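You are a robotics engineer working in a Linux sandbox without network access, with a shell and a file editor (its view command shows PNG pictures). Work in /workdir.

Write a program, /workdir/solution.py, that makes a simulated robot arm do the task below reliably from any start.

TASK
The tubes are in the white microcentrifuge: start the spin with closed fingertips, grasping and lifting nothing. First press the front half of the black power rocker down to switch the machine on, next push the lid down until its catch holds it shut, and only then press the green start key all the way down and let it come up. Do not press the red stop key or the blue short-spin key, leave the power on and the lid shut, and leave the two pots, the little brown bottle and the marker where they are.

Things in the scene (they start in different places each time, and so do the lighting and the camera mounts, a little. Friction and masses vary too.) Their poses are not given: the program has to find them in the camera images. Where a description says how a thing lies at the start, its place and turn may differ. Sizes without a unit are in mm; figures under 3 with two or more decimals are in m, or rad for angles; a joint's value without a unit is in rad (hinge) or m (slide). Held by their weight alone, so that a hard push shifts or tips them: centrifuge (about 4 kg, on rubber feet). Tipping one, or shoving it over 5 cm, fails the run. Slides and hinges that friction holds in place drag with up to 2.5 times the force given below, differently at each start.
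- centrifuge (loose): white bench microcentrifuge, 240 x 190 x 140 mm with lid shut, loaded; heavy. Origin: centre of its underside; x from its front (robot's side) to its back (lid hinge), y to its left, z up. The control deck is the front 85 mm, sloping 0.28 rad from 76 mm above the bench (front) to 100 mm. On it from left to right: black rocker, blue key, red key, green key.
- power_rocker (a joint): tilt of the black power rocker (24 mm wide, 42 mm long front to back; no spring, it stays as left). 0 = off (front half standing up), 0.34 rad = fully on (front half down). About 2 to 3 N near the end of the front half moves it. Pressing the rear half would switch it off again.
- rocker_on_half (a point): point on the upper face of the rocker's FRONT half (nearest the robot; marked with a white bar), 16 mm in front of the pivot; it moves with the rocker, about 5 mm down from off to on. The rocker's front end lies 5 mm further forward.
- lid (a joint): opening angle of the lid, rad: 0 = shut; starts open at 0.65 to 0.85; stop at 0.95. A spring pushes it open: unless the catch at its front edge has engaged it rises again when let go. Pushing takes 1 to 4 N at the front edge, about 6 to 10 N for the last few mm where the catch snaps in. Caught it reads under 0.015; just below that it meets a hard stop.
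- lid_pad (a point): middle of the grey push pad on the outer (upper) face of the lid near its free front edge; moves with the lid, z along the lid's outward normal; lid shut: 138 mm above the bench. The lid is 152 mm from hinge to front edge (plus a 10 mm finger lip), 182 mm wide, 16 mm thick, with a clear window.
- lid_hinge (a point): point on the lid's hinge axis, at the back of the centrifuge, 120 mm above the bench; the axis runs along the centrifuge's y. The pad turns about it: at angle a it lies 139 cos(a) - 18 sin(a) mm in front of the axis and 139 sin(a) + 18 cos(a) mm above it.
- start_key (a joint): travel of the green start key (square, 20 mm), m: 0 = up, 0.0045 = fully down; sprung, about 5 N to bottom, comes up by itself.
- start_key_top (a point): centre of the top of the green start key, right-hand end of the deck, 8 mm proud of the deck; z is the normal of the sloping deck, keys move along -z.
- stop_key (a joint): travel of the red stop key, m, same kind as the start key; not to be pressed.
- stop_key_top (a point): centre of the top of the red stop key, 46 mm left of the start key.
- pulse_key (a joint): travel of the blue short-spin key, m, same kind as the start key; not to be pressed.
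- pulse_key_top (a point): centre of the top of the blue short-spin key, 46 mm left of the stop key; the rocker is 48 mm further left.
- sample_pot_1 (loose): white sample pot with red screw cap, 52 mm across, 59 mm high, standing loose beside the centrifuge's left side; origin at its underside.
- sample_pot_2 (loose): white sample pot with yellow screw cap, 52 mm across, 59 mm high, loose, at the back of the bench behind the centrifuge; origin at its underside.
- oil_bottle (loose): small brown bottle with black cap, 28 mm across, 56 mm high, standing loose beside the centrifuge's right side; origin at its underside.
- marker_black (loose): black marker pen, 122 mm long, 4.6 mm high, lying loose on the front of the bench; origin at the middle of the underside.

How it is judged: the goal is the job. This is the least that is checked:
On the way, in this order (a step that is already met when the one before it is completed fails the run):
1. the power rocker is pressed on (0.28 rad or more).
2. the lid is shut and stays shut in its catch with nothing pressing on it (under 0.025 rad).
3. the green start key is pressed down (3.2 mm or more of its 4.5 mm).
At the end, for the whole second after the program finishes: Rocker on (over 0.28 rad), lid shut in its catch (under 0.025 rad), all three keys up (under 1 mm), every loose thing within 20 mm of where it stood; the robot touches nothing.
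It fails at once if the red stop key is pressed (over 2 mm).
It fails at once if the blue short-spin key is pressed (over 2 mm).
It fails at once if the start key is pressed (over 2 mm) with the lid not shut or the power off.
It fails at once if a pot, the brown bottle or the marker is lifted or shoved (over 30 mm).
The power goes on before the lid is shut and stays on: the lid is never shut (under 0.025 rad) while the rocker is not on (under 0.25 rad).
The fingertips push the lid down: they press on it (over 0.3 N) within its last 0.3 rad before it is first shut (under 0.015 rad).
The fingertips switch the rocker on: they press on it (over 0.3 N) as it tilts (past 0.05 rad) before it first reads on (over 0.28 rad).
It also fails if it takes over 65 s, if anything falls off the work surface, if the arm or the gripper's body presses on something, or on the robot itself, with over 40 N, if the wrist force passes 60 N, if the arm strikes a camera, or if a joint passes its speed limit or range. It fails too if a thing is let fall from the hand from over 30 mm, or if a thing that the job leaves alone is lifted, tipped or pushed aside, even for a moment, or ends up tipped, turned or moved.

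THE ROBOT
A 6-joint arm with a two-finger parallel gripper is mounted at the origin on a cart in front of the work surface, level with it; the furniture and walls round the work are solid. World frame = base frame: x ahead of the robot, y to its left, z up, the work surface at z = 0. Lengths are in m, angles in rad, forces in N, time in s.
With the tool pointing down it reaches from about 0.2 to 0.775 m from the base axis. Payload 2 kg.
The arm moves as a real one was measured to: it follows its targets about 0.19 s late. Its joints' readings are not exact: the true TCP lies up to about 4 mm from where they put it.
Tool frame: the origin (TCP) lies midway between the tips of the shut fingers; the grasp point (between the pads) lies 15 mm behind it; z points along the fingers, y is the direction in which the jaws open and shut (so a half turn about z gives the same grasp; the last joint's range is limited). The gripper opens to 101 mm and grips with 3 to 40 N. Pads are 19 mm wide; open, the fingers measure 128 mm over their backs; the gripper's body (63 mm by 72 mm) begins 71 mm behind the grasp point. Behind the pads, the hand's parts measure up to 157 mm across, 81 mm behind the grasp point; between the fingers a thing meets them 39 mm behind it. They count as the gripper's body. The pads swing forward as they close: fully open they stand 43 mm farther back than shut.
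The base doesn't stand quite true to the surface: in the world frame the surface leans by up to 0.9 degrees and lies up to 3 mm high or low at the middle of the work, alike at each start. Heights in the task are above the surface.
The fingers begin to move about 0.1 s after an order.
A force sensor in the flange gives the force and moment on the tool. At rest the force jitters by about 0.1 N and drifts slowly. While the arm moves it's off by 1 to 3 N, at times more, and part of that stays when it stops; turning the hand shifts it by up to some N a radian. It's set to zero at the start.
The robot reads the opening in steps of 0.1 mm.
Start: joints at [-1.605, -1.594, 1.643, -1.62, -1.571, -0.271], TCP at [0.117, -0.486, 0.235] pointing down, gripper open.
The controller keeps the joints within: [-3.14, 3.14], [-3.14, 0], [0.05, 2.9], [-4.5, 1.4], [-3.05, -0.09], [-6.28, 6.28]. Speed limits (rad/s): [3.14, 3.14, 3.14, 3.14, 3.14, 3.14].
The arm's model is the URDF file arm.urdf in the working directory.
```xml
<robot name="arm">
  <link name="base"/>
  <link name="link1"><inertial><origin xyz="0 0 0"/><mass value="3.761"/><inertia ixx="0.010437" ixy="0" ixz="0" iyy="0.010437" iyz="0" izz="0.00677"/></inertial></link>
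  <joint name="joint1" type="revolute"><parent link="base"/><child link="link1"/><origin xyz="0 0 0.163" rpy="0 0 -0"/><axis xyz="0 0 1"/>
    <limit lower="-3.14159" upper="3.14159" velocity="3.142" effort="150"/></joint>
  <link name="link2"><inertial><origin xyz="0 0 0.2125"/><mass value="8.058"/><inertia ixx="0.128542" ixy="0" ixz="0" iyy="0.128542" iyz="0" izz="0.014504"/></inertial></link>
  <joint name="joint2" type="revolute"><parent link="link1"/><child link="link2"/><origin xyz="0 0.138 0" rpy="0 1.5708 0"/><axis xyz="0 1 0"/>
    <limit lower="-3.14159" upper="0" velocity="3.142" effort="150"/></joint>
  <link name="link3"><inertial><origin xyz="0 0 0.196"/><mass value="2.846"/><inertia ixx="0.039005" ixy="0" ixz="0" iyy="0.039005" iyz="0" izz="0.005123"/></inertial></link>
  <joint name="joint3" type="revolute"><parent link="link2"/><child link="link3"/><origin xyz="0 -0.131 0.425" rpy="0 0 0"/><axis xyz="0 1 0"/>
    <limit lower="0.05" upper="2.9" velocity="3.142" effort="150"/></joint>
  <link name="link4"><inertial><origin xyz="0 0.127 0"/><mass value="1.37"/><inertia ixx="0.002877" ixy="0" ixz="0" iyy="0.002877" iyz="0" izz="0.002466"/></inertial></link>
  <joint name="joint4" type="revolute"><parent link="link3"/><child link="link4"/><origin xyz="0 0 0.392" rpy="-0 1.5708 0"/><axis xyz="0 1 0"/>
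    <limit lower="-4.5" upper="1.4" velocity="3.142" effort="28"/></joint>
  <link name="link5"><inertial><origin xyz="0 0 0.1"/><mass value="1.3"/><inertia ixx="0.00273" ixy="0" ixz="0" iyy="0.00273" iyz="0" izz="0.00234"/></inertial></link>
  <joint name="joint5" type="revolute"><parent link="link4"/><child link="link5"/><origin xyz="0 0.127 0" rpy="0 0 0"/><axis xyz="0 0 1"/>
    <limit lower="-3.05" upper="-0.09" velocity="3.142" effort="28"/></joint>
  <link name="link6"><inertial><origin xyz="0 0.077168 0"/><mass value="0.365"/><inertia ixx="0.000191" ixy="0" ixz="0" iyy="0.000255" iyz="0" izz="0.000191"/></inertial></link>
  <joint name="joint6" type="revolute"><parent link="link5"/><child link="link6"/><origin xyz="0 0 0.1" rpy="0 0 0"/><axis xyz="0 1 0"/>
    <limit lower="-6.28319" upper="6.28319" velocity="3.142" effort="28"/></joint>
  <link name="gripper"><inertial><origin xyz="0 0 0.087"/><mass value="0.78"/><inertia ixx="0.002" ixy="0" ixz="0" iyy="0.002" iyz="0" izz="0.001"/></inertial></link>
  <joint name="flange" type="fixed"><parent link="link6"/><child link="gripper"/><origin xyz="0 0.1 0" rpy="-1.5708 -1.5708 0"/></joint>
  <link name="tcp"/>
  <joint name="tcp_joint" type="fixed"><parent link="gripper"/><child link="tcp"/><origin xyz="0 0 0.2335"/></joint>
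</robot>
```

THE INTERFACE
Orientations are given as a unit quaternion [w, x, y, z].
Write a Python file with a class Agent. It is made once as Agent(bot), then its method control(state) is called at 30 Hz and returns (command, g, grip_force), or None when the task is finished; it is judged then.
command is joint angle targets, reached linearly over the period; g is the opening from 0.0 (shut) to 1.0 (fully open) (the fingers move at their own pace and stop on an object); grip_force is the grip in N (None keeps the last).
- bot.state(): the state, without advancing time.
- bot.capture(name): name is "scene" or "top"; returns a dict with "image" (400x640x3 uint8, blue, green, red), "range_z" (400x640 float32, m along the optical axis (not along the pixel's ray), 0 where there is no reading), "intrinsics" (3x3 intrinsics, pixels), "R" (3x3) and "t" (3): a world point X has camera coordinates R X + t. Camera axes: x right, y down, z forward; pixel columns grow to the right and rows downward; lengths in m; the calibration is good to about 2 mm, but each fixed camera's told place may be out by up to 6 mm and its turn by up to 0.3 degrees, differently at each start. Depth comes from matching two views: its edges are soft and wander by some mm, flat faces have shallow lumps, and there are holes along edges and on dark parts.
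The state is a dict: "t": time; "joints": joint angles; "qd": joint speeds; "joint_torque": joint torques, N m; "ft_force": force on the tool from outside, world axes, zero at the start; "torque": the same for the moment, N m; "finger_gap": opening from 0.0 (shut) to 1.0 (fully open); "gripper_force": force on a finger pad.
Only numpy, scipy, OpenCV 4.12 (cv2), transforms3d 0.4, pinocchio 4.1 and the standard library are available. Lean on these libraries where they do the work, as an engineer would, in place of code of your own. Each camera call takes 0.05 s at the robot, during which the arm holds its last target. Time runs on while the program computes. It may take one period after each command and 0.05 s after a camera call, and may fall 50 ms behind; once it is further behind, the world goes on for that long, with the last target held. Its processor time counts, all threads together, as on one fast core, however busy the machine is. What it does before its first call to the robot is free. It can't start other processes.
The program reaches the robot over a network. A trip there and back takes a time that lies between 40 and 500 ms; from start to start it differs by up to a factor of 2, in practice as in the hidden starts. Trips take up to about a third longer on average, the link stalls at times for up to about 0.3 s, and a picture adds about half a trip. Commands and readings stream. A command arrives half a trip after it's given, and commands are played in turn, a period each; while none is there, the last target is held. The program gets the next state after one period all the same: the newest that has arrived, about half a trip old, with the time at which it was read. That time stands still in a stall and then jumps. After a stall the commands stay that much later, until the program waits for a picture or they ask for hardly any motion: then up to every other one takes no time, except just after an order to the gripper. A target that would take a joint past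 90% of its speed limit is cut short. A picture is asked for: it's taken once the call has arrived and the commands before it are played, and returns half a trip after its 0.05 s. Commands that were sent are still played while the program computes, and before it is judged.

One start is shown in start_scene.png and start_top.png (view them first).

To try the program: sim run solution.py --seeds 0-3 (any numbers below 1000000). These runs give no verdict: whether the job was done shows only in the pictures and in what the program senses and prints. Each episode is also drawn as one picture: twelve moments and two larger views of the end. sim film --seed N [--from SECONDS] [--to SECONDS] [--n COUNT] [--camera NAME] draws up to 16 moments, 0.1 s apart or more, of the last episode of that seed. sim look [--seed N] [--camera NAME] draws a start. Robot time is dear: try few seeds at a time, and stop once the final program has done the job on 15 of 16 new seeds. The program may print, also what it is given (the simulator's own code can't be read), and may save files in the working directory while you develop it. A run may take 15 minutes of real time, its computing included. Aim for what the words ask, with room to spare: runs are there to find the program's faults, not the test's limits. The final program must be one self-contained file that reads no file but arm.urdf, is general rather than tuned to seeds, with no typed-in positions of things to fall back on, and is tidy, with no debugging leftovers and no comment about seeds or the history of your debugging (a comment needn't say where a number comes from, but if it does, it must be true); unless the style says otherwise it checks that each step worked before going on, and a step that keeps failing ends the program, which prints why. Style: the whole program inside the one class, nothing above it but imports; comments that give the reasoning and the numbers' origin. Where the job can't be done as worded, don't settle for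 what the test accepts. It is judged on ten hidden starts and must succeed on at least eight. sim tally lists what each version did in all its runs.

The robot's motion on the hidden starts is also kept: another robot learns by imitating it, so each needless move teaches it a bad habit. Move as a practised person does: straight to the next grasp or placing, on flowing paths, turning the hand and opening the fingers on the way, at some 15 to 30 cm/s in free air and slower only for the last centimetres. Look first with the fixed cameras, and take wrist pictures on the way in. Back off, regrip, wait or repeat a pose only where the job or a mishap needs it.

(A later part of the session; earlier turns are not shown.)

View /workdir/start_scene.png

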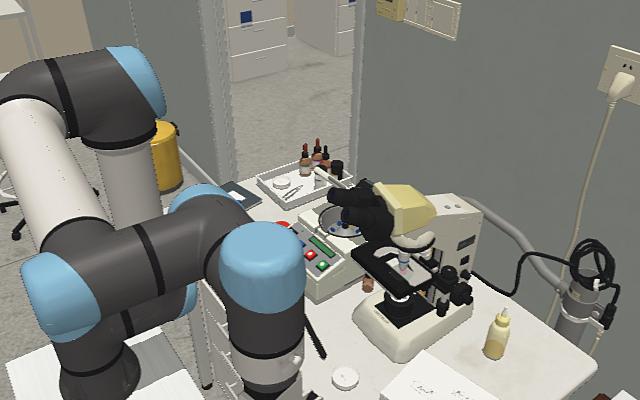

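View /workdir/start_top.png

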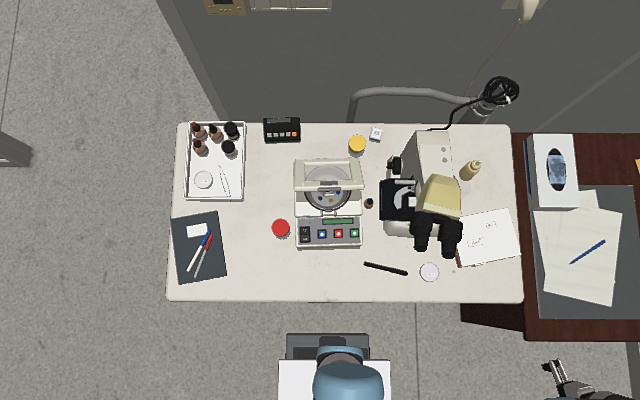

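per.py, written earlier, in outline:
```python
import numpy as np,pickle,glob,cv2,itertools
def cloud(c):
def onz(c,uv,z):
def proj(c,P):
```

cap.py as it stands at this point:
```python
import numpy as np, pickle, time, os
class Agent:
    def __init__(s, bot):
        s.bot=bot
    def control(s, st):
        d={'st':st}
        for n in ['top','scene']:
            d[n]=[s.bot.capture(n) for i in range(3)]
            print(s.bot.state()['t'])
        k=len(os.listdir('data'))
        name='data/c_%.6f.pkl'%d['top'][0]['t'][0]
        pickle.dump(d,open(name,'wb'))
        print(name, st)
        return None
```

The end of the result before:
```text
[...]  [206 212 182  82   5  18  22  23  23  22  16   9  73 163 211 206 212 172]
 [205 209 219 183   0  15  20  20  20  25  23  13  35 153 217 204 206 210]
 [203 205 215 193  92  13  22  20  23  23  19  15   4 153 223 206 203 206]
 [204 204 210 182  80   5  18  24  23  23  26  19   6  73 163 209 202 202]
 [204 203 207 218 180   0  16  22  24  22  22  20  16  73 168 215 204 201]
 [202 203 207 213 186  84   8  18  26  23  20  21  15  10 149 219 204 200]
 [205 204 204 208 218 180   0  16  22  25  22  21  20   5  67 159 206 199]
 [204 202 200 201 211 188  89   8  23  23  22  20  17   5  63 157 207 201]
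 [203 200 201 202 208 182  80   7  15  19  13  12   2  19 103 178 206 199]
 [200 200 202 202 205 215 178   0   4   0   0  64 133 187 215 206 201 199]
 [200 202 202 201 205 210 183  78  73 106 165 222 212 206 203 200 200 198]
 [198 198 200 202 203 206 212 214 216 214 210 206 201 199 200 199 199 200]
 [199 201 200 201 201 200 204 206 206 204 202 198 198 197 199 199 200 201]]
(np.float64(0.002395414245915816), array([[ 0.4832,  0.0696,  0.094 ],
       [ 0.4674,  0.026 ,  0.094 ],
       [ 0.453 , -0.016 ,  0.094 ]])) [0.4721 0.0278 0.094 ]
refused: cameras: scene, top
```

```bash
cd /workdir; cat > solution.py <<'E'
import itertools

import cv2
import numpy as np
import pinocchio as pin
from scipy.interpolate import BSpline


class Agent:
    """Starts the centrifuge with shut fingertips: rocker, lid, start key."""

    class Failed(Exception):
        """A step could not be done; the message says why."""

    DT = 1 / 30
    UP = np.array([0.0, 0.0, 1.0])

    SLOPE = 0.28
    NORMAL = np.array([-np.sin(SLOPE), 0.0, np.cos(SLOPE)])
    UPHILL = np.array([np.cos(SLOPE), 0.0, np.sin(SLOPE)])
    KEYS = np.array([[0.0, 0.046, 0.094], [0.0, 0.0, 0.094], [0.0, -0.046, 0.094]])
    KEY_CHANNELS = (0, 2, 1)
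    ROCKER = np.array([0.0, 0.094, 0.094]) - 0.016 * UPHILL + 0.004 * NORMAL
    HINGE = np.array([0.200, 0.024, 0.120])
    TIP = np.array([0.0095, 0.013, 0.022])
    ROCKER_TILT = 0.45

    FAST = 0.28
    ACCEL = 0.7
    CREEP = 0.006

    def __init__(self, bot):
        self.bot = bot
        self.model = pin.buildModelFromUrdf("arm.urdf")
        self.data = self.model.createData()
        self.tcp = self.model.getFrameId("tcp")
        self.state = None
        self.target = None
        self.machine = None
        self.steps = self.job()

    def control(self, state):
        self.state = state
        try:
            next(self.steps)
        except StopIteration:
            return None
        except self.Failed as why:
            print(f"Stopped: {why}")
            return None
        return self.target, 0.0, 20.0

    def job(self):
        self.target = np.array(self.state["joints"])
        top = self.bot.capture("top")
        self.machine = self.find_machine(top)
        angle = self.lid_angle(top)
        print('lid', angle)
        start = self.aim()
        hover = self.ROCKER + 0.035 * self.NORMAL
        yield from self.move([self.swing_point(hover), hover + 0.06 * self.NORMAL, hover], self.ROCKER_TILT)
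        yield from range(3)
        print(self.align())
        near = self.ROCKER + 0.008 * self.NORMAL
        yield from self.move([near + 0.01 * self.NORMAL, near], self.ROCKER_TILT, end_speed=self.CREEP)
        yield from self.press(self.ROCKER, self.NORMAL, 0.016, 12)
        yield from self.reach_lid(angle)
        yield from self.press(self.on_pad(0), self.UP, 0.008, 16)
        key = self.KEYS[2]
        here = self.aim()
        yield from self.move([here + 0.03 * self.UP, key + 0.07 * self.NORMAL, key + 0.008 * self.NORMAL], self.SLOPE)
        angle = self.lid_angle(self.bot.capture("top"))
        print('lid', angle)
        if angle < 0.15:
            yield from self.press(key, self.NORMAL, 0.012, 10)
        yield from self.move([key + 0.05 * self.NORMAL], self.SLOPE)

    def swing_point(self, goal):
        a, b = self.machine.act(self.aim()), self.machine.act(goal)
        middle = (a + b) / 2
        middle[:2] *= 0.33 / np.linalg.norm(middle[:2])
        middle[2] = a[2]
        return self.machine.actInv(middle)

    def on_pad(self, angle):
        c, s = np.cos(angle), np.sin(angle)
        pad = self.HINGE + [0.018 * s - 0.139 * c, 0.0, 0.139 * s + 0.018 * c]
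        return pad + self.TIP[0] * self.UPHILL

    def reach_lid(self, angle):
        here = self.aim()
        above = self.on_pad(angle + 0.08) + 0.045 * self.UP
        rise = np.array([here[0], (here[1] + above[1]) / 2, above[2]])
        arc = [self.on_pad(a) for a in np.linspace(angle + 0.08, 0.07, 8)]
        yield from self.move([here + 0.04 * self.NORMAL, rise, above] + arc, self.SLOPE,
                             speeds=[self.FAST] * 3 + [0.08] * 2 + [0.12] * 6, end_speed=self.CREEP)

    # ---- Seeing ----

    @staticmethod
    def project(shot, points):
        p = (points @ shot["R"].T + shot["t"]) @ shot["intrinsics"].T
        return p[..., :2] / p[..., 2:]

    @staticmethod
    def rays(shot, pixels):
        pixels = np.c_[pixels, np.ones(len(pixels))]
        return -shot["R"].T @ shot["t"], pixels @ np.linalg.inv(shot["intrinsics"]).T @ shot["R"]

    @staticmethod
    def key_blobs(shot, channel):
        image = shot["image"].astype(np.int16)
        own = image[..., channel]
        lead = own - np.maximum(image[..., channel - 1], image[..., channel - 2])
        mask = ((lead > 18) & (lead > 0.2 * own)).astype(np.uint8)
        centres = []
        for outline in cv2.findContours(mask, cv2.RETR_EXTERNAL, cv2.CHAIN_APPROX_SIMPLE)[0]:
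            m = cv2.moments(cv2.convexHull(outline))
            if 18 < m["m00"] < 110:
                centres.append([m["m10"] / m["m00"], m["m01"] / m["m00"]])
        return np.reshape(centres, (-1, 2))

    def find_machine(self, shot):
        found = []
        for channel in self.KEY_CHANNELS:
            eye, rays = self.rays(shot, self.key_blobs(shot, channel))
            found.append(eye + rays * (self.KEYS[1, 2] - eye[2]) / rays[:, 2:])

        def misfit(row):
            blue, red, green = row
            return abs(np.linalg.norm(blue - green) - 0.092) + np.linalg.norm((blue + green) / 2 - red)

        row = min(itertools.product(*found), key=misfit, default=None)
        if row is None or misfit(row) > 0.008:
            return None
        left = row[0] - row[2]
        turn = pin.exp3(self.UP * np.arctan2(-left[0], left[1]))
        return pin.SE3(turn, np.mean(row, axis=0) - self.KEYS[1])

    def lid_angle(self, shot):
        v, u = np.nonzero(shot["range_z"][::2, ::2])
        eye, rays = self.rays(shot, np.c_[2 * u, 2 * v])
        world = eye + rays * shot["range_z"][2 * v, 2 * u, None]
        x, y, z = ((world - self.machine.translation) @ self.machine.rotation - self.HINGE).T
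        radius = np.hypot(x, z)
        lid = (abs(y) < 0.08) & (x < -0.02) & (x > -0.075) & (z > -0.01) & (radius < 0.16)
        if lid.sum() < 60:
            return None
        print('slope', np.arctan(-np.polyfit(x[lid], z[lid], 1)[0]), lid.sum())
        return np.median(np.arctan2(z[lid], -x[lid]) - np.arcsin(0.016 / radius[lid]))

    def tip_shift(self, shot, tool):
        zoom, half, search = 4, 24, 7
        corner = np.round(self.project(shot, tool.translation)).astype(int) - half
        patch = cv2.getRectSubPix(shot["image"], (2 * half + 1,) * 2, tuple(corner + float(half)))
        patch = cv2.resize(patch.max(axis=2).astype(np.float32), None, fx=zoom, fy=zoom)
        dark = np.clip((np.percentile(patch, 3) + 30 - patch) / 20, -1, 1).astype(np.float32)

        def silhouette(margin):
            x, y = self.TIP[:2] + margin
            box = np.array(list(itertools.product((-x, x), (-y, y), (margin, 2 * margin - self.TIP[2]))))
            pixels = self.project(shot, box @ tool.rotation.T + tool.translation)
            pixels = np.round((pixels - corner + 0.5) * zoom - 0.5).astype(np.int32)
            return cv2.fillConvexPoly(np.zeros_like(dark), cv2.convexHull(pixels), 1.0)

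        inside = silhouette(0.0)
        template = inside - silhouette(0.005) * (1 - inside)
        edge = search * zoom
        template = template[edge:-edge, edge:-edge]
        score = cv2.matchTemplate(dark, template, cv2.TM_CCORR) / np.abs(template).sum()
        _, best, _, where = cv2.minMaxLoc(score)
        print('score', best)
        return np.array(where) / zoom - search if best > 0.5 else None

    def align(self):
        shot = self.bot.capture("scene")
        tip = self.tip_shift(shot, self.pose(self.bot.state()["joints"]))
        shifts = []
        for key, channel in zip(self.KEYS, self.KEY_CHANNELS):
            expected = self.project(shot, self.machine.act(key - 0.002 * self.NORMAL))
            shifts += [s for s in self.key_blobs(shot, channel) - expected if np.linalg.norm(s) < 10]
        if tip is None or not shifts:
            return False
        middle = self.machine.act(self.KEYS[1])
        jac = (self.project(shot, middle + 1e-3 * np.eye(3)) - self.project(shot, middle)).T / 1e-3
        prior = np.diag([0.005, 0.005, 0.003]) ** 2
        gain = prior @ jac.T @ np.linalg.inv(jac @ prior @ jac.T + 0.4 ** 2 * np.eye(2))
        fix = gain @ (np.median(shifts, axis=0) - tip)
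        print('tip', tip, 'keys', np.round(shifts, 2).tolist(), 'fix', np.round(fix * 1000, 1))
        self.machine.translation = self.machine.translation + fix
        return True

    # ---- Moving ----

    def pose(self, joints):
        pin.framesForwardKinematics(self.model, self.data, np.asarray(joints))
        return self.data.oMf[self.tcp].copy()

    def aim(self):
        return self.machine.actInv(self.pose(self.target).translation)

    def steer(self, point, rotation):
        goal = pin.SE3(rotation, self.machine.act(point))
        for _ in range(3):
            error = pin.log6(self.pose(self.target).actInv(goal)).vector
            jac = pin.computeFrameJacobian(self.model, self.data, self.target, self.tcp)
            self.target = self.target + np.linalg.solve(jac, error)

    def move(self, points, tilt, speeds=None, end_speed=0.0):
        speeds = speeds or [self.FAST] * len(points)
        nodes = np.c_[[self.aim()] + points, speeds[:1] + speeds]
        degree = min(3, len(points))
        knots = np.r_[[0] * degree, np.linspace(0, 1, len(nodes) - degree + 1), [1] * degree]
        curve = BSpline(knots, nodes, degree)(np.linspace(0, 1, 300))
        path, speed = curve[:, :3], curve[:, 3]
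        ds = np.linalg.norm(np.diff(path, axis=0), axis=1)
        s = np.r_[0, np.cumsum(ds)]
        bend = np.linalg.norm(np.gradient(np.gradient(path, s, axis=0), s, axis=0), axis=1)
        v2 = np.minimum(speed ** 2, self.ACCEL / (bend + 1e-6))
        v2[0], v2[-1] = 0.0, end_speed ** 2
        ramp = 2 * self.ACCEL * s
        v2 = np.minimum.accumulate(v2 - ramp) + ramp
        v2 = np.minimum.accumulate((v2 + ramp)[::-1])[::-1] - ramp
        speed = np.sqrt(np.maximum(v2, 0))
        times = np.r_[0, np.cumsum(2 * ds / (speed[1:] + speed[:-1]))]
        first = self.pose(self.target).rotation
        last = self.machine.rotation @ pin.rpy.rpyToMatrix(np.pi, -tilt, 0.0)
        turn = pin.log3(first.T @ last)
        for t in np.linspace(0, times[-1], int(np.ceil(times[-1] / self.DT)) + 1)[1:]:
            u = t / times[-1]
            self.steer(np.array([np.interp(t, times, c) for c in path.T]),
                       first @ pin.exp3(turn * u * u * (3 - 2 * u)))
            yield

    def press(self, surface, normal, max_depth, firm):
        point, rotation = self.aim(), self.pose(self.target).rotation
        axis = self.machine.rotation @ normal
        zero = self.state["ft_force"] @ axis
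        while (surface - point) @ normal < max_depth and self.state["ft_force"] @ axis - zero < firm:
            point = point - normal * self.CREEP * self.DT
            self.steer(point, rotation)
            yield
E
cat > mk.sh <<'E'
# builds dbg.py = solution + logging
sed 's/^class Agent:/class Base:/' solution.py > dbg.py
cat >> dbg.py <<'F'

import pickle
class Spy:
    def __init__(s,b): s.b=b; s.shots=[]
    def state(s): return s.b.state()
    def capture(s,n):
        c=s.b.capture(n); s.shots.append((n,c,s.b.state())); return c
class Agent(Base):
    def __init__(s,bot):
        super().__init__(Spy(bot)); s.log=[]; s.pr=[]
    def press(s,surface,normal,*a,**k):
        i=len(s.log); M=s.machine.copy()
        r=yield from super().press(surface,normal,*a,**k)
        s.pr.append((i,len(s.log),M.act(surface),M.rotation@normal)); print('press t=%.1f'%s.state['t'],r if r is None else np.round(np.array(r)*1000,1))
        return r
    def control(s,st):
        r=super().control(st)
        s.log.append(np.r_[st['t'],s.pose(st['joints']).translation,s.pose(s.target).translation,st['ft_force'],st['finger_gap']])
        if r is None:
            n='data/r_%.6f.pkl'%s.bot.shots[0][1]['t'][0]; print(n)
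            pickle.dump(dict(log=np.array(s.log),pr=s.pr,shots=s.bot.shots,M=s.machine.homogeneous,end=[s.bot.b.capture(c) for c in('scene','top')]),open(n,'wb'))
        return r
F
E
cat > pl.py <<'E'
from per import *
import sys,os
fs=sorted(glob.glob('data/r_*'),key=os.path.getmtime)[-int(sys.argv[1]):];rows=[]
for f in fs:
    d=pickle.load(open(f,'rb'));r=[]
    for i,j,p,n in d['pr'][:3]:
        L=d['log'][max(i-15,0):j+25];x=(p-L[:,1:4])@n*1000;F=L[:,7:10]@n
        im=np.full((350,600,3),255,np.uint8);X=lambda x:int((x+16)*18);Y=lambda y:int(300-y*9)
        for a in range(-16,18,2):cv2.line(im,(X(a),0),(X(a),350),(220,)*3);cv2.putText(im,str(a),(X(a),345),0,.4,0)
        for a in range(-5,35,5):cv2.line(im,(0,Y(a)),(600,Y(a)),(220,)*3);cv2.putText(im,str(a),(0,Y(a)),0,.4,0)
        for k in range(1,len(x)):
            c=(255,0,0) if k<=x.argmax() else (0,0,255);cv2.line(im,(X(x[k-1]),Y(F[k-1])),(X(x[k]),Y(F[k])),c);cv2.circle(im,(X(x[k]),Y(F[k])),2,c)
        cv2.putText(im,f,(40,15),0,.5,0);r.append(im)
    r+=[np.zeros((350,600,3),np.uint8)]*(3-len(r));rows.append(np.hstack(r))
cv2.imwrite('pics/F.png',np.vstack(rows))
E
sh mk.sh; sim run dbg.py --seeds 0-1; python3 pl.py 2
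```

View /workdir/pics/F.png

```text
seed 0: ran (14.41 s)
  peaks (forces smoothed over 0.04 s; joint_speed as a share of its limit): {'wrist_N': 35.85, 'joint_speed': 0.4}
  printed:
    slope 0.8317152921421852 246
    lid 0.8367813119466208
    score 0.7978220582008362
    tip [-1.   -4.25] keys [[-1.82, 0.2], [-1.58, 0.31], [-1.73, -0.04]] fix [-7.1 -8.  -4.9]
    True
    press t=6.7 None
    press t=10.9 None
    slope 0.007530344816704837 282
    lid 0.24627068546956646
    data/r_0.070036.pkl
seed 1: ran (16.49 s)
  peaks (forces smoothed over 0.04 s; joint_speed as a share of its limit): {'wrist_N': 34.95, 'joint_speed': 0.37}
  printed:
    slope 0.7112643914918994 239
    lid 0.6258686886917912
    score 0.7964015603065491
    tip [ 0. -3.] keys [[3.99, 1.3], [3.75, 1.37], [3.79, 1.33]] fix [  2.  -13.   -4.6]
    True
    press t=6.3 None
    press t=10.9 None
    slope -0.06016150940042248 280
    lid -0.050969111777374315
    press t=14.3 None
    data/r_0.065198.pkl
seed 0 drawn, picture: /workdir/pics/film_11_0.png
seed 1 drawn, picture: /workdir/pics/film_11_1.png
2 run
```

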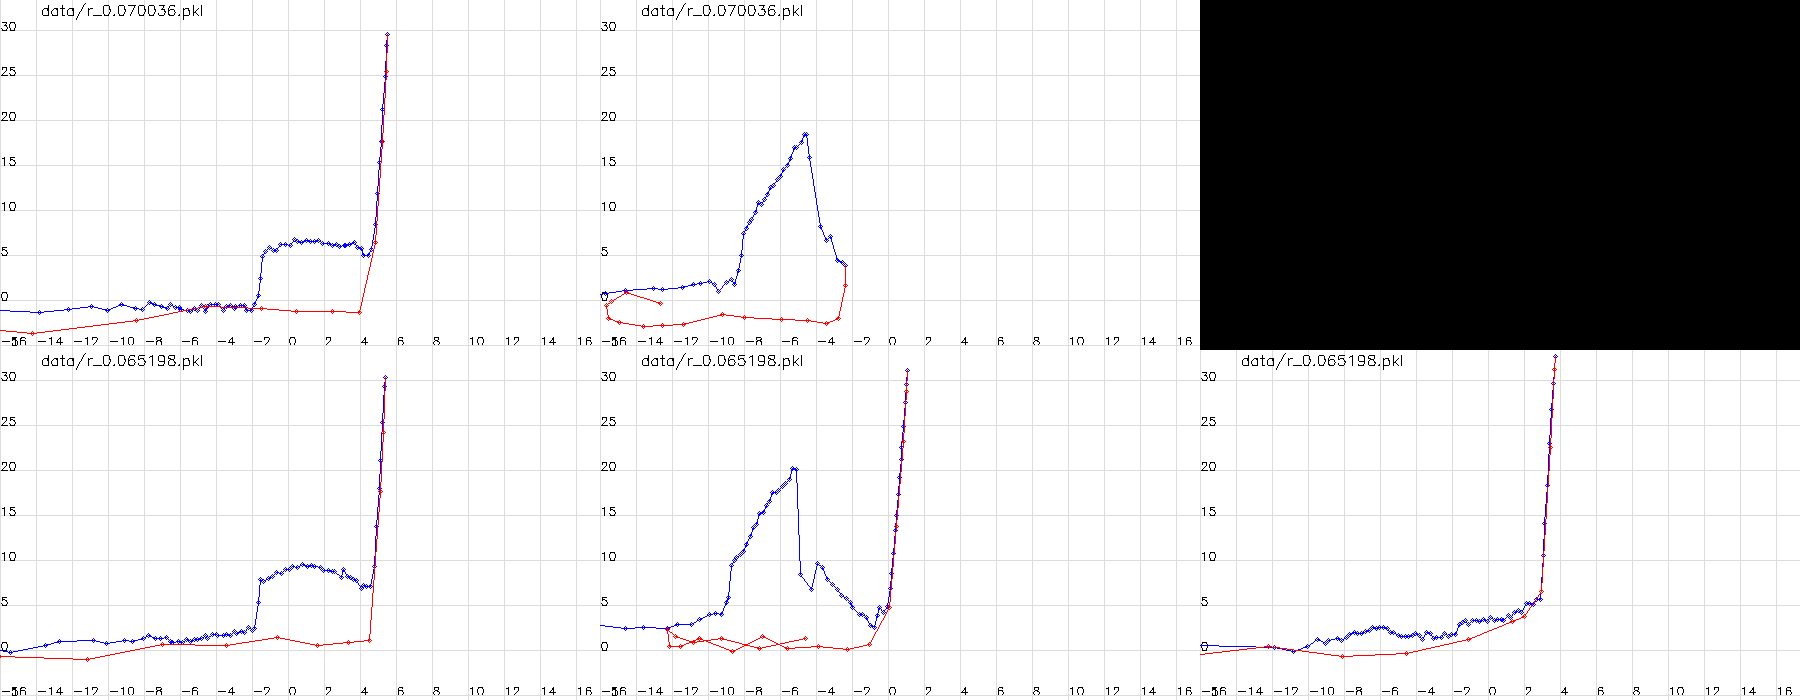

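View /workdir/pics/film_11_0.png

```bash
cd /workdir; ls . data; cat > t.py <<'E'
from per import *
d=pickle.load(open('data/r_0.065198.pkl','rb'));M=d['M'];L=d['log']
for i,j,p,n in d['pr']:
    l=L[j-8:j+14];print(np.c_[l[:,0],(p-l[:,1:4])@n*1e3,(p-l[:,4:7])@n*1e3,l[:,7:10]@M[:3,:3]].round(2))
print(np.c_[L[:,0],(L[:,1:4]-M[:3,3])@M[:3,:3]*1e3,L[:,7:10]@M[:3,:3],L[:,10]][::5].round(2))
print(np.unique(np.diff(L[:,0]).round(3),return_counts=True))
E
python3 t.py
```

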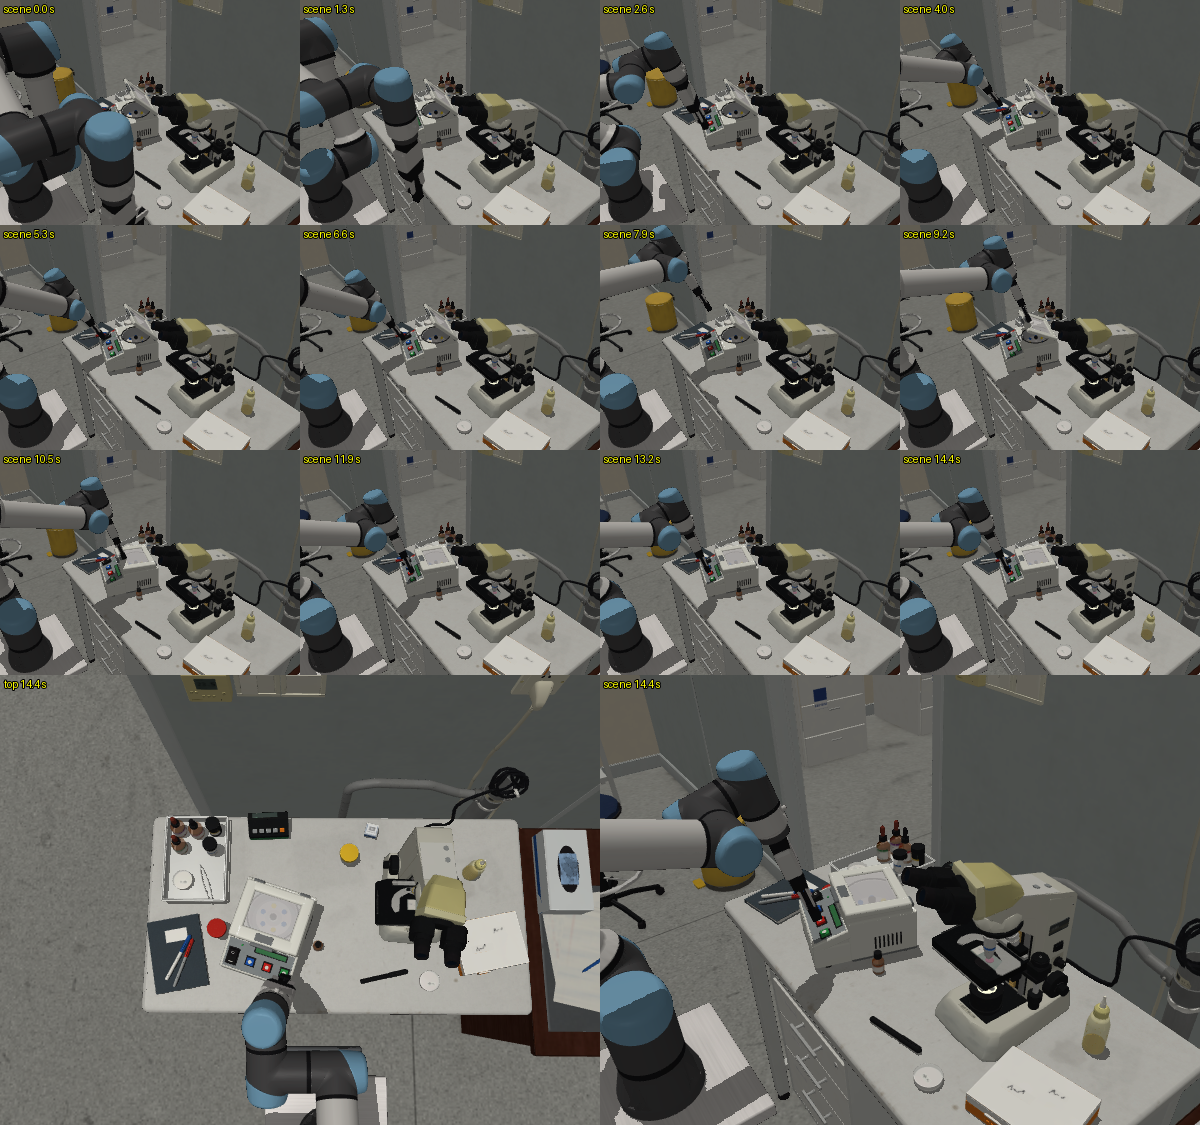

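```text
.:
arm.urdf
cap.py
data
dbg.py
m.py
mk.sh
per.py
pics
pl.py
probe.py
solution.py
start_scene.png
start_top.png
v.py
v2.py
v3.py

data:
c_0.036530.pkl
c_0.042471.pkl
c_0.065198.pkl
c_0.067272.pkl
c_0.068886.pkl
c_0.070036.pkl
c_0.077875.pkl
c_0.079147.pkl
p_0.067272.pkl
r_0.065198.pkl
r_0.070036.pkl
[[  6.06   3.48   4.8  -11.83   2.76   4.93]
 [  6.09   3.65   5.   -12.14   3.28   4.65]
 [  6.12   3.81   5.2  -12.46   3.19   4.44]
 [  6.16   4.09   5.4  -10.33   3.27   4.09]
 [  6.18   4.19   5.6  -11.1    3.07   4.26]
 [  6.22   4.36   5.8  -10.86   3.51   4.17]
 [  6.26   4.6    6.   -11.11   3.62   4.18]
 [  6.29   4.79   6.2  -12.71   3.44   5.95]
 [  6.32   4.94   5.01 -16.51   2.97   9.48]
 [  6.36   5.07   3.82 -19.95   2.59  12.88]
 [  6.38   5.16   2.62 -22.75   2.03  15.35]
 [  6.42   5.27  -0.11 -25.81   1.52  18.91]
 [  6.45   5.38  -3.52 -29.02   1.06  22.1 ]
 [  6.49   5.43  -7.7  -30.12   0.81  22.89]
 [  6.52   5.32 -12.62 -25.11   0.93  17.95]
 [  6.55   5.14 -18.27 -19.83   2.45  12.58]
 [  6.59   4.54 -24.67  -3.17   4.33   0.17]
 [  6.62   3.33 -31.7    0.12   4.51   0.94]
 [  6.66   1.66 -39.42  -0.67   4.16   0.36]
 [  6.69  -0.56 -47.75  -0.98   3.75   1.22]
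 [  6.72  -3.41 -56.34  -0.21   3.17   0.42]
 [  6.76  -6.95 -64.83  -0.24   3.59   0.61]]
[[ 10.66  -0.05   1.92  -2.23   3.57   4.83]
 [ 10.69   0.13   2.12  -3.37   3.12   6.82]
 [ 10.72   0.21   2.32  -4.68   3.05   8.45]
 [ 10.76   0.32   2.52  -6.43   2.92  10.75]
 [ 10.79   0.41   2.72  -7.35   2.83  13.32]
 [ 10.82   0.49   2.92  -9.05   3.    15.  ]
 [ 10.86   0.57   3.12  -9.97   3.06  17.28]
 [ 10.89   0.65   3.32 -11.51   2.95  19.15]
 [ 10.92   0.73   2.94 -12.94   2.46  21.17]
 [ 10.94   0.77   1.85 -13.77   2.66  22.49]
 [ 10.98   0.85   0.04 -15.04   2.47  24.8 ]
 [ 11.02   0.96  -2.32 -17.2    2.6   27.49]
 [ 11.06   1.03  -4.85 -18.94   2.4   29.47]
 [ 11.08   1.07  -7.24 -19.92   2.49  31.03]
 [ 11.12   1.03  -9.45 -18.3    2.5   28.69]
 [ 11.16   0.86 -11.33 -14.68   2.86  23.11]
 [ 11.19   0.48 -12.81  -7.17   4.09  13.71]
 [ 11.22   0.06 -13.82  -0.14   5.01   4.74]
 [ 11.26  -1.01 -14.29   1.25   4.3    0.58]
 [ 11.29  -2.27 -14.12   1.09   4.05   0.01]
 [ 11.32  -3.88 -13.22   0.96   5.54   0.42]
 [ 11.36  -5.59 -11.62   1.9    5.17   0.18]]
[[ 14.     1.72   3.6   -2.22   4.34   3.92]
 [ 14.02   1.86   3.8   -2.21   3.99   3.69]
 [ 14.07   2.11   4.    -2.82   4.06   4.54]
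 [ 14.1    2.3    4.2   -3.21   4.51   4.47]
 [ 14.13   2.5    4.4   -3.13   4.36   4.4 ]
 [ 14.17   2.7    4.6   -2.68   4.18   5.12]
 [ 14.2    2.89   4.8   -2.72   4.53   5.  ]
 [ 14.23   3.06   5.    -5.92   4.42   9.28]
 [ 14.26   3.16   4.62  -8.45   4.03  12.16]
 [ 14.29   3.29   3.48 -11.39   5.    15.69]
 [ 14.33   3.43   1.57 -14.95   3.99  19.56]
 [ 14.37   3.54  -1.09 -18.03   4.46  22.65]
 [ 14.39   3.62  -4.52 -19.87   4.35  25.08]
 [ 14.43   3.73  -8.7  -22.32   4.47  27.56]
 [ 14.47   3.68 -13.65 -21.51   4.69  26.22]
 [ 14.5    3.45 -19.36 -16.44   4.75  18.72]
 [ 14.53   2.96 -25.64  -5.03   4.18   5.36]
 [ 14.57   2.05 -31.35  -2.45   3.94   3.18]
 [ 14.58   1.35 -36.3   -1.75   4.4    2.78]
 [ 14.62  -1.1  -40.48   0.16   4.72   1.28]
 [ 14.67  -4.54 -43.91   0.69   4.08  -0.16]
 [ 14.7   -8.06 -46.57   1.31   4.05  -0.34]]
[[   0.   -275.53 -580.47  239.62    0.      0.      0.      1.  ]
 [   0.29 -275.45 -580.34  239.61    0.01   -0.19   -0.03    1.  ]
 [   0.46 -273.87 -576.2   239.52   -0.67   -0.47    0.02    0.89]
 [   0.62 -267.66 -560.43  239.53   -0.21   -0.25   -0.39    0.69]
 [   0.79 -254.22 -526.14  239.5    -0.25    0.22   -0.05    0.4 ]
 [   0.96 -238.5  -484.96  238.91    1.22    0.22   -1.18    0.18]
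 [   1.12 -222.51 -441.85  237.57    0.52    0.91   -0.22    0.  ]
 [   1.29 -206.71 -398.35  235.61    0.11    0.96    2.21   -0.  ]
 [   1.46 -191.12 -354.74  233.06    0.54    2.79   -0.7    -0.  ]
 [   1.62 -175.95 -311.6   229.97   -0.23    2.43   -0.12   -0.  ]
 [   1.79 -161.84 -270.87  226.46   -1.72    2.96    1.13   -0.  ]
 [   1.94 -148.55 -232.46  222.67    2.18    3.89    0.53   -0.  ]
 [   2.12 -133.06 -187.04  217.52   -0.22    2.28    0.26   -0.  ]
 [   2.29 -117.79 -141.6   211.53    1.57    3.99    1.73   -0.  ]
 [   2.46 -103.39  -98.42  205.05   -0.45    2.33    0.37   -0.  ]
 [   2.62  -89.01  -55.29  197.55   -0.22    4.16    2.34   -0.  ]
 [   2.79  -74.57  -12.27  188.66   -0.55    3.94    2.09   -0.  ]
 [   2.95  -60.75   28.21  178.12   -2.01    2.66    1.76   -0.  ]
 [   3.12  -45.86   69.83  162.63    0.08    3.86    1.78   -0.  ]
 [   3.29  -35.56   95.59  145.83    0.18    5.2     0.36   -0.  ]
 [   3.62  -29.88  106.3   132.27    0.38    4.42    0.34   -0.  ]
 [   3.78  -28.83  105.59  130.04   -0.64    5.43    0.85   -0.  ]
 [   3.96  -24.46   99.91  118.56   -1.4     4.16    0.42   -0.  ]
 [   4.12  -20.45   95.43  106.31   -0.34    3.53    0.46   -0.  ]
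 [   4.28  -18.96   94.27  101.71   -0.84    4.37    0.77   -0.  ]
 [   4.46  -18.37   94.04   99.93   -1.24    3.69    1.07   -0.  ]
 [   4.62  -18.04   94.01   98.84   -0.72    3.68    0.97   -0.  ]
 [   4.79  -17.75   94.     97.85   -1.      4.23    1.42   -0.  ]
 [   4.96  -17.47   94.     96.88   -1.02    3.51    1.39   -0.  ]
 [   5.12  -17.2    94.     95.92   -0.32    3.96    2.1    -0.  ]
 [   5.29  -16.87   94.01   95.03   -2.7     4.15    4.7     0.  ]
 [   5.46  -16.8    94.04   93.99   -7.53    3.22    6.77    0.  ]
 [   5.62  -16.85   94.05   92.77  -10.86    3.22    6.44    0.  ]
 [   5.79  -16.86   94.04   91.45  -12.97    2.5     5.81    0.  ]
 [   5.96  -16.79   94.03   90.27  -13.48    2.99    4.54    0.  ]
 [   6.12  -16.38   94.04   89.48  -12.46    3.19    4.44    0.  ]
 [   6.29  -15.96   94.04   88.59  -12.71    3.44    5.95    0.  ]
 [   6.45  -15.71   94.14   88.04  -29.02    1.06   22.1     0.  ]
 [   6.62  -15.91   93.99   90.12    0.12    4.51    0.94    0.  ]
 [   6.79  -17.91   92.82  104.62   -0.4     4.39   -1.25   -0.  ]
 [   6.96  -18.33   88.21  136.45   -1.81    5.08    0.78   -0.  ]
 [   7.12  -13.19   79.19  178.21   -1.65    5.04    2.1    -0.  ]
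 [   7.29   -0.     67.17  219.2    -0.72    2.48    0.96   -0.  ]
 [   7.46   23.12   54.36  249.34   -0.52    3.85    2.51   -0.  ]
 [   7.62   56.6    41.77  263.96   -0.8     3.56    1.     -0.  ]
 [   7.78   88.5    31.81  262.31    0.02    2.45    2.21   -0.  ]
 [   7.96  107.97   25.92  247.93    1.6     4.19    1.92   -0.  ]
 [   8.12  110.71   24.33  230.45    1.15    4.23    2.4     0.  ]
 [   8.29  104.78   24.05  217.32   -0.97    3.79    4.48    0.  ]
 [   8.46   94.94   24.01  203.07   -1.07    4.11    3.81    0.  ]
 [   8.62   85.25   23.99  186.38   -1.6     4.77    4.71    0.  ]
 [   8.79   77.64   23.95  168.29   -1.65    3.89    4.03    0.  ]
 [   8.96   73.45   23.89  155.23    0.55    3.52    2.34    0.  ]
 [   9.12   72.47   23.86  151.1     2.61    2.44    3.44    0.  ]
 [   9.28   72.25   23.85  149.5     1.19    3.14    5.89    0.  ]
 [   9.46   72.3    23.84  148.65   -2.91    2.61   10.91    0.  ]
 [   9.62   72.24   23.84  147.74   -5.77    2.49   15.17    0.  ]
 [   9.79   72.19   23.83  146.83   -8.78    2.14   17.46    0.  ]
 [   9.95   72.13   23.83  145.96  -12.32    1.85   20.2     0.  ]
 [  10.12   71.87   23.84  144.27   -4.99    2.44    9.19    0.  ]
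 [  10.29   71.69   23.84  142.94   -3.29    2.13    5.67    0.  ]
 [  10.46   71.68   23.88  141.81   -1.49    3.22    3.57    0.  ]
 [  10.62   71.76   23.92  140.87   -1.66    3.38    4.2     0.  ]
 [  10.79   71.86   23.91  140.22   -7.35    2.83   13.32    0.  ]
 [  10.94   71.98   23.91  139.86  -13.77    2.66   22.49    0.  ]
 [  11.12   72.07   23.92  139.6   -18.3     2.5    28.69    0.  ]
 [  11.29   69.66   22.43  142.9     1.09    4.05    0.01   -0.  ]
 [  11.46   56.59   11.75  151.09    1.42    4.65    1.25   -0.  ]
 [  11.62   31.06   -9.95  151.43    0.12    3.17    0.87   -0.  ]
 [  11.79    8.57  -30.42  138.96   -0.01    3.99    1.45   -0.  ]
 [  12.13   -2.32  -45.22  105.7     0.19    3.99    0.29   -0.  ]
 [  12.28   -2.23  -45.83  102.57    0.05    4.26    1.14   -0.  ]
 [  12.47   -2.02  -45.97  101.16   -0.04    4.11    2.02   -0.  ]
 [  12.63   -1.77  -45.98  100.16   -0.39    4.48    2.51   -0.  ]
 [  12.8    -1.49  -45.99   99.19   -0.45    4.43    1.89   -0.  ]
 [  12.97   -1.21  -46.     98.23   -0.06    4.5     1.53   -0.  ]
 [  13.13   -0.94  -46.     97.26   -0.      3.85    2.01   -0.  ]
 [  13.3    -0.66  -46.     96.31   -0.16    4.57    1.85   -0.  ]
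 [  13.47   -0.38  -46.02   95.37   -0.4     4.14    3.11    0.  ]
 [  13.62   -0.12  -46.02   94.48   -0.67    4.25    3.08    0.  ]
 [  13.8     0.17  -46.03   93.49   -1.28    4.27    3.17    0.  ]
 [  13.96    0.44  -46.05   92.6    -2.67    4.51    3.58    0.  ]
 [  14.13    0.73  -46.06   91.61   -3.13    4.36    4.4     0.  ]
 [  14.29    1.01  -46.1    90.87  -11.39    5.     15.69    0.  ]
 [  14.47    1.22  -46.14   90.52  -21.51    4.69   26.22    0.  ]
 [  14.62   -0.34  -46.06   95.05    0.16    4.72    1.28    0.  ]
 [  14.8    -5.73  -46.07  114.68    0.83    4.03    0.39   -0.  ]]
(array([0.008, 0.017, 0.025, 0.033, 0.042, 0.05 , 0.058, 0.15 , 0.183, 0.217]), array([  1,  11,  76, 252,  74,  13,   1,   1,   1,   1]))
```

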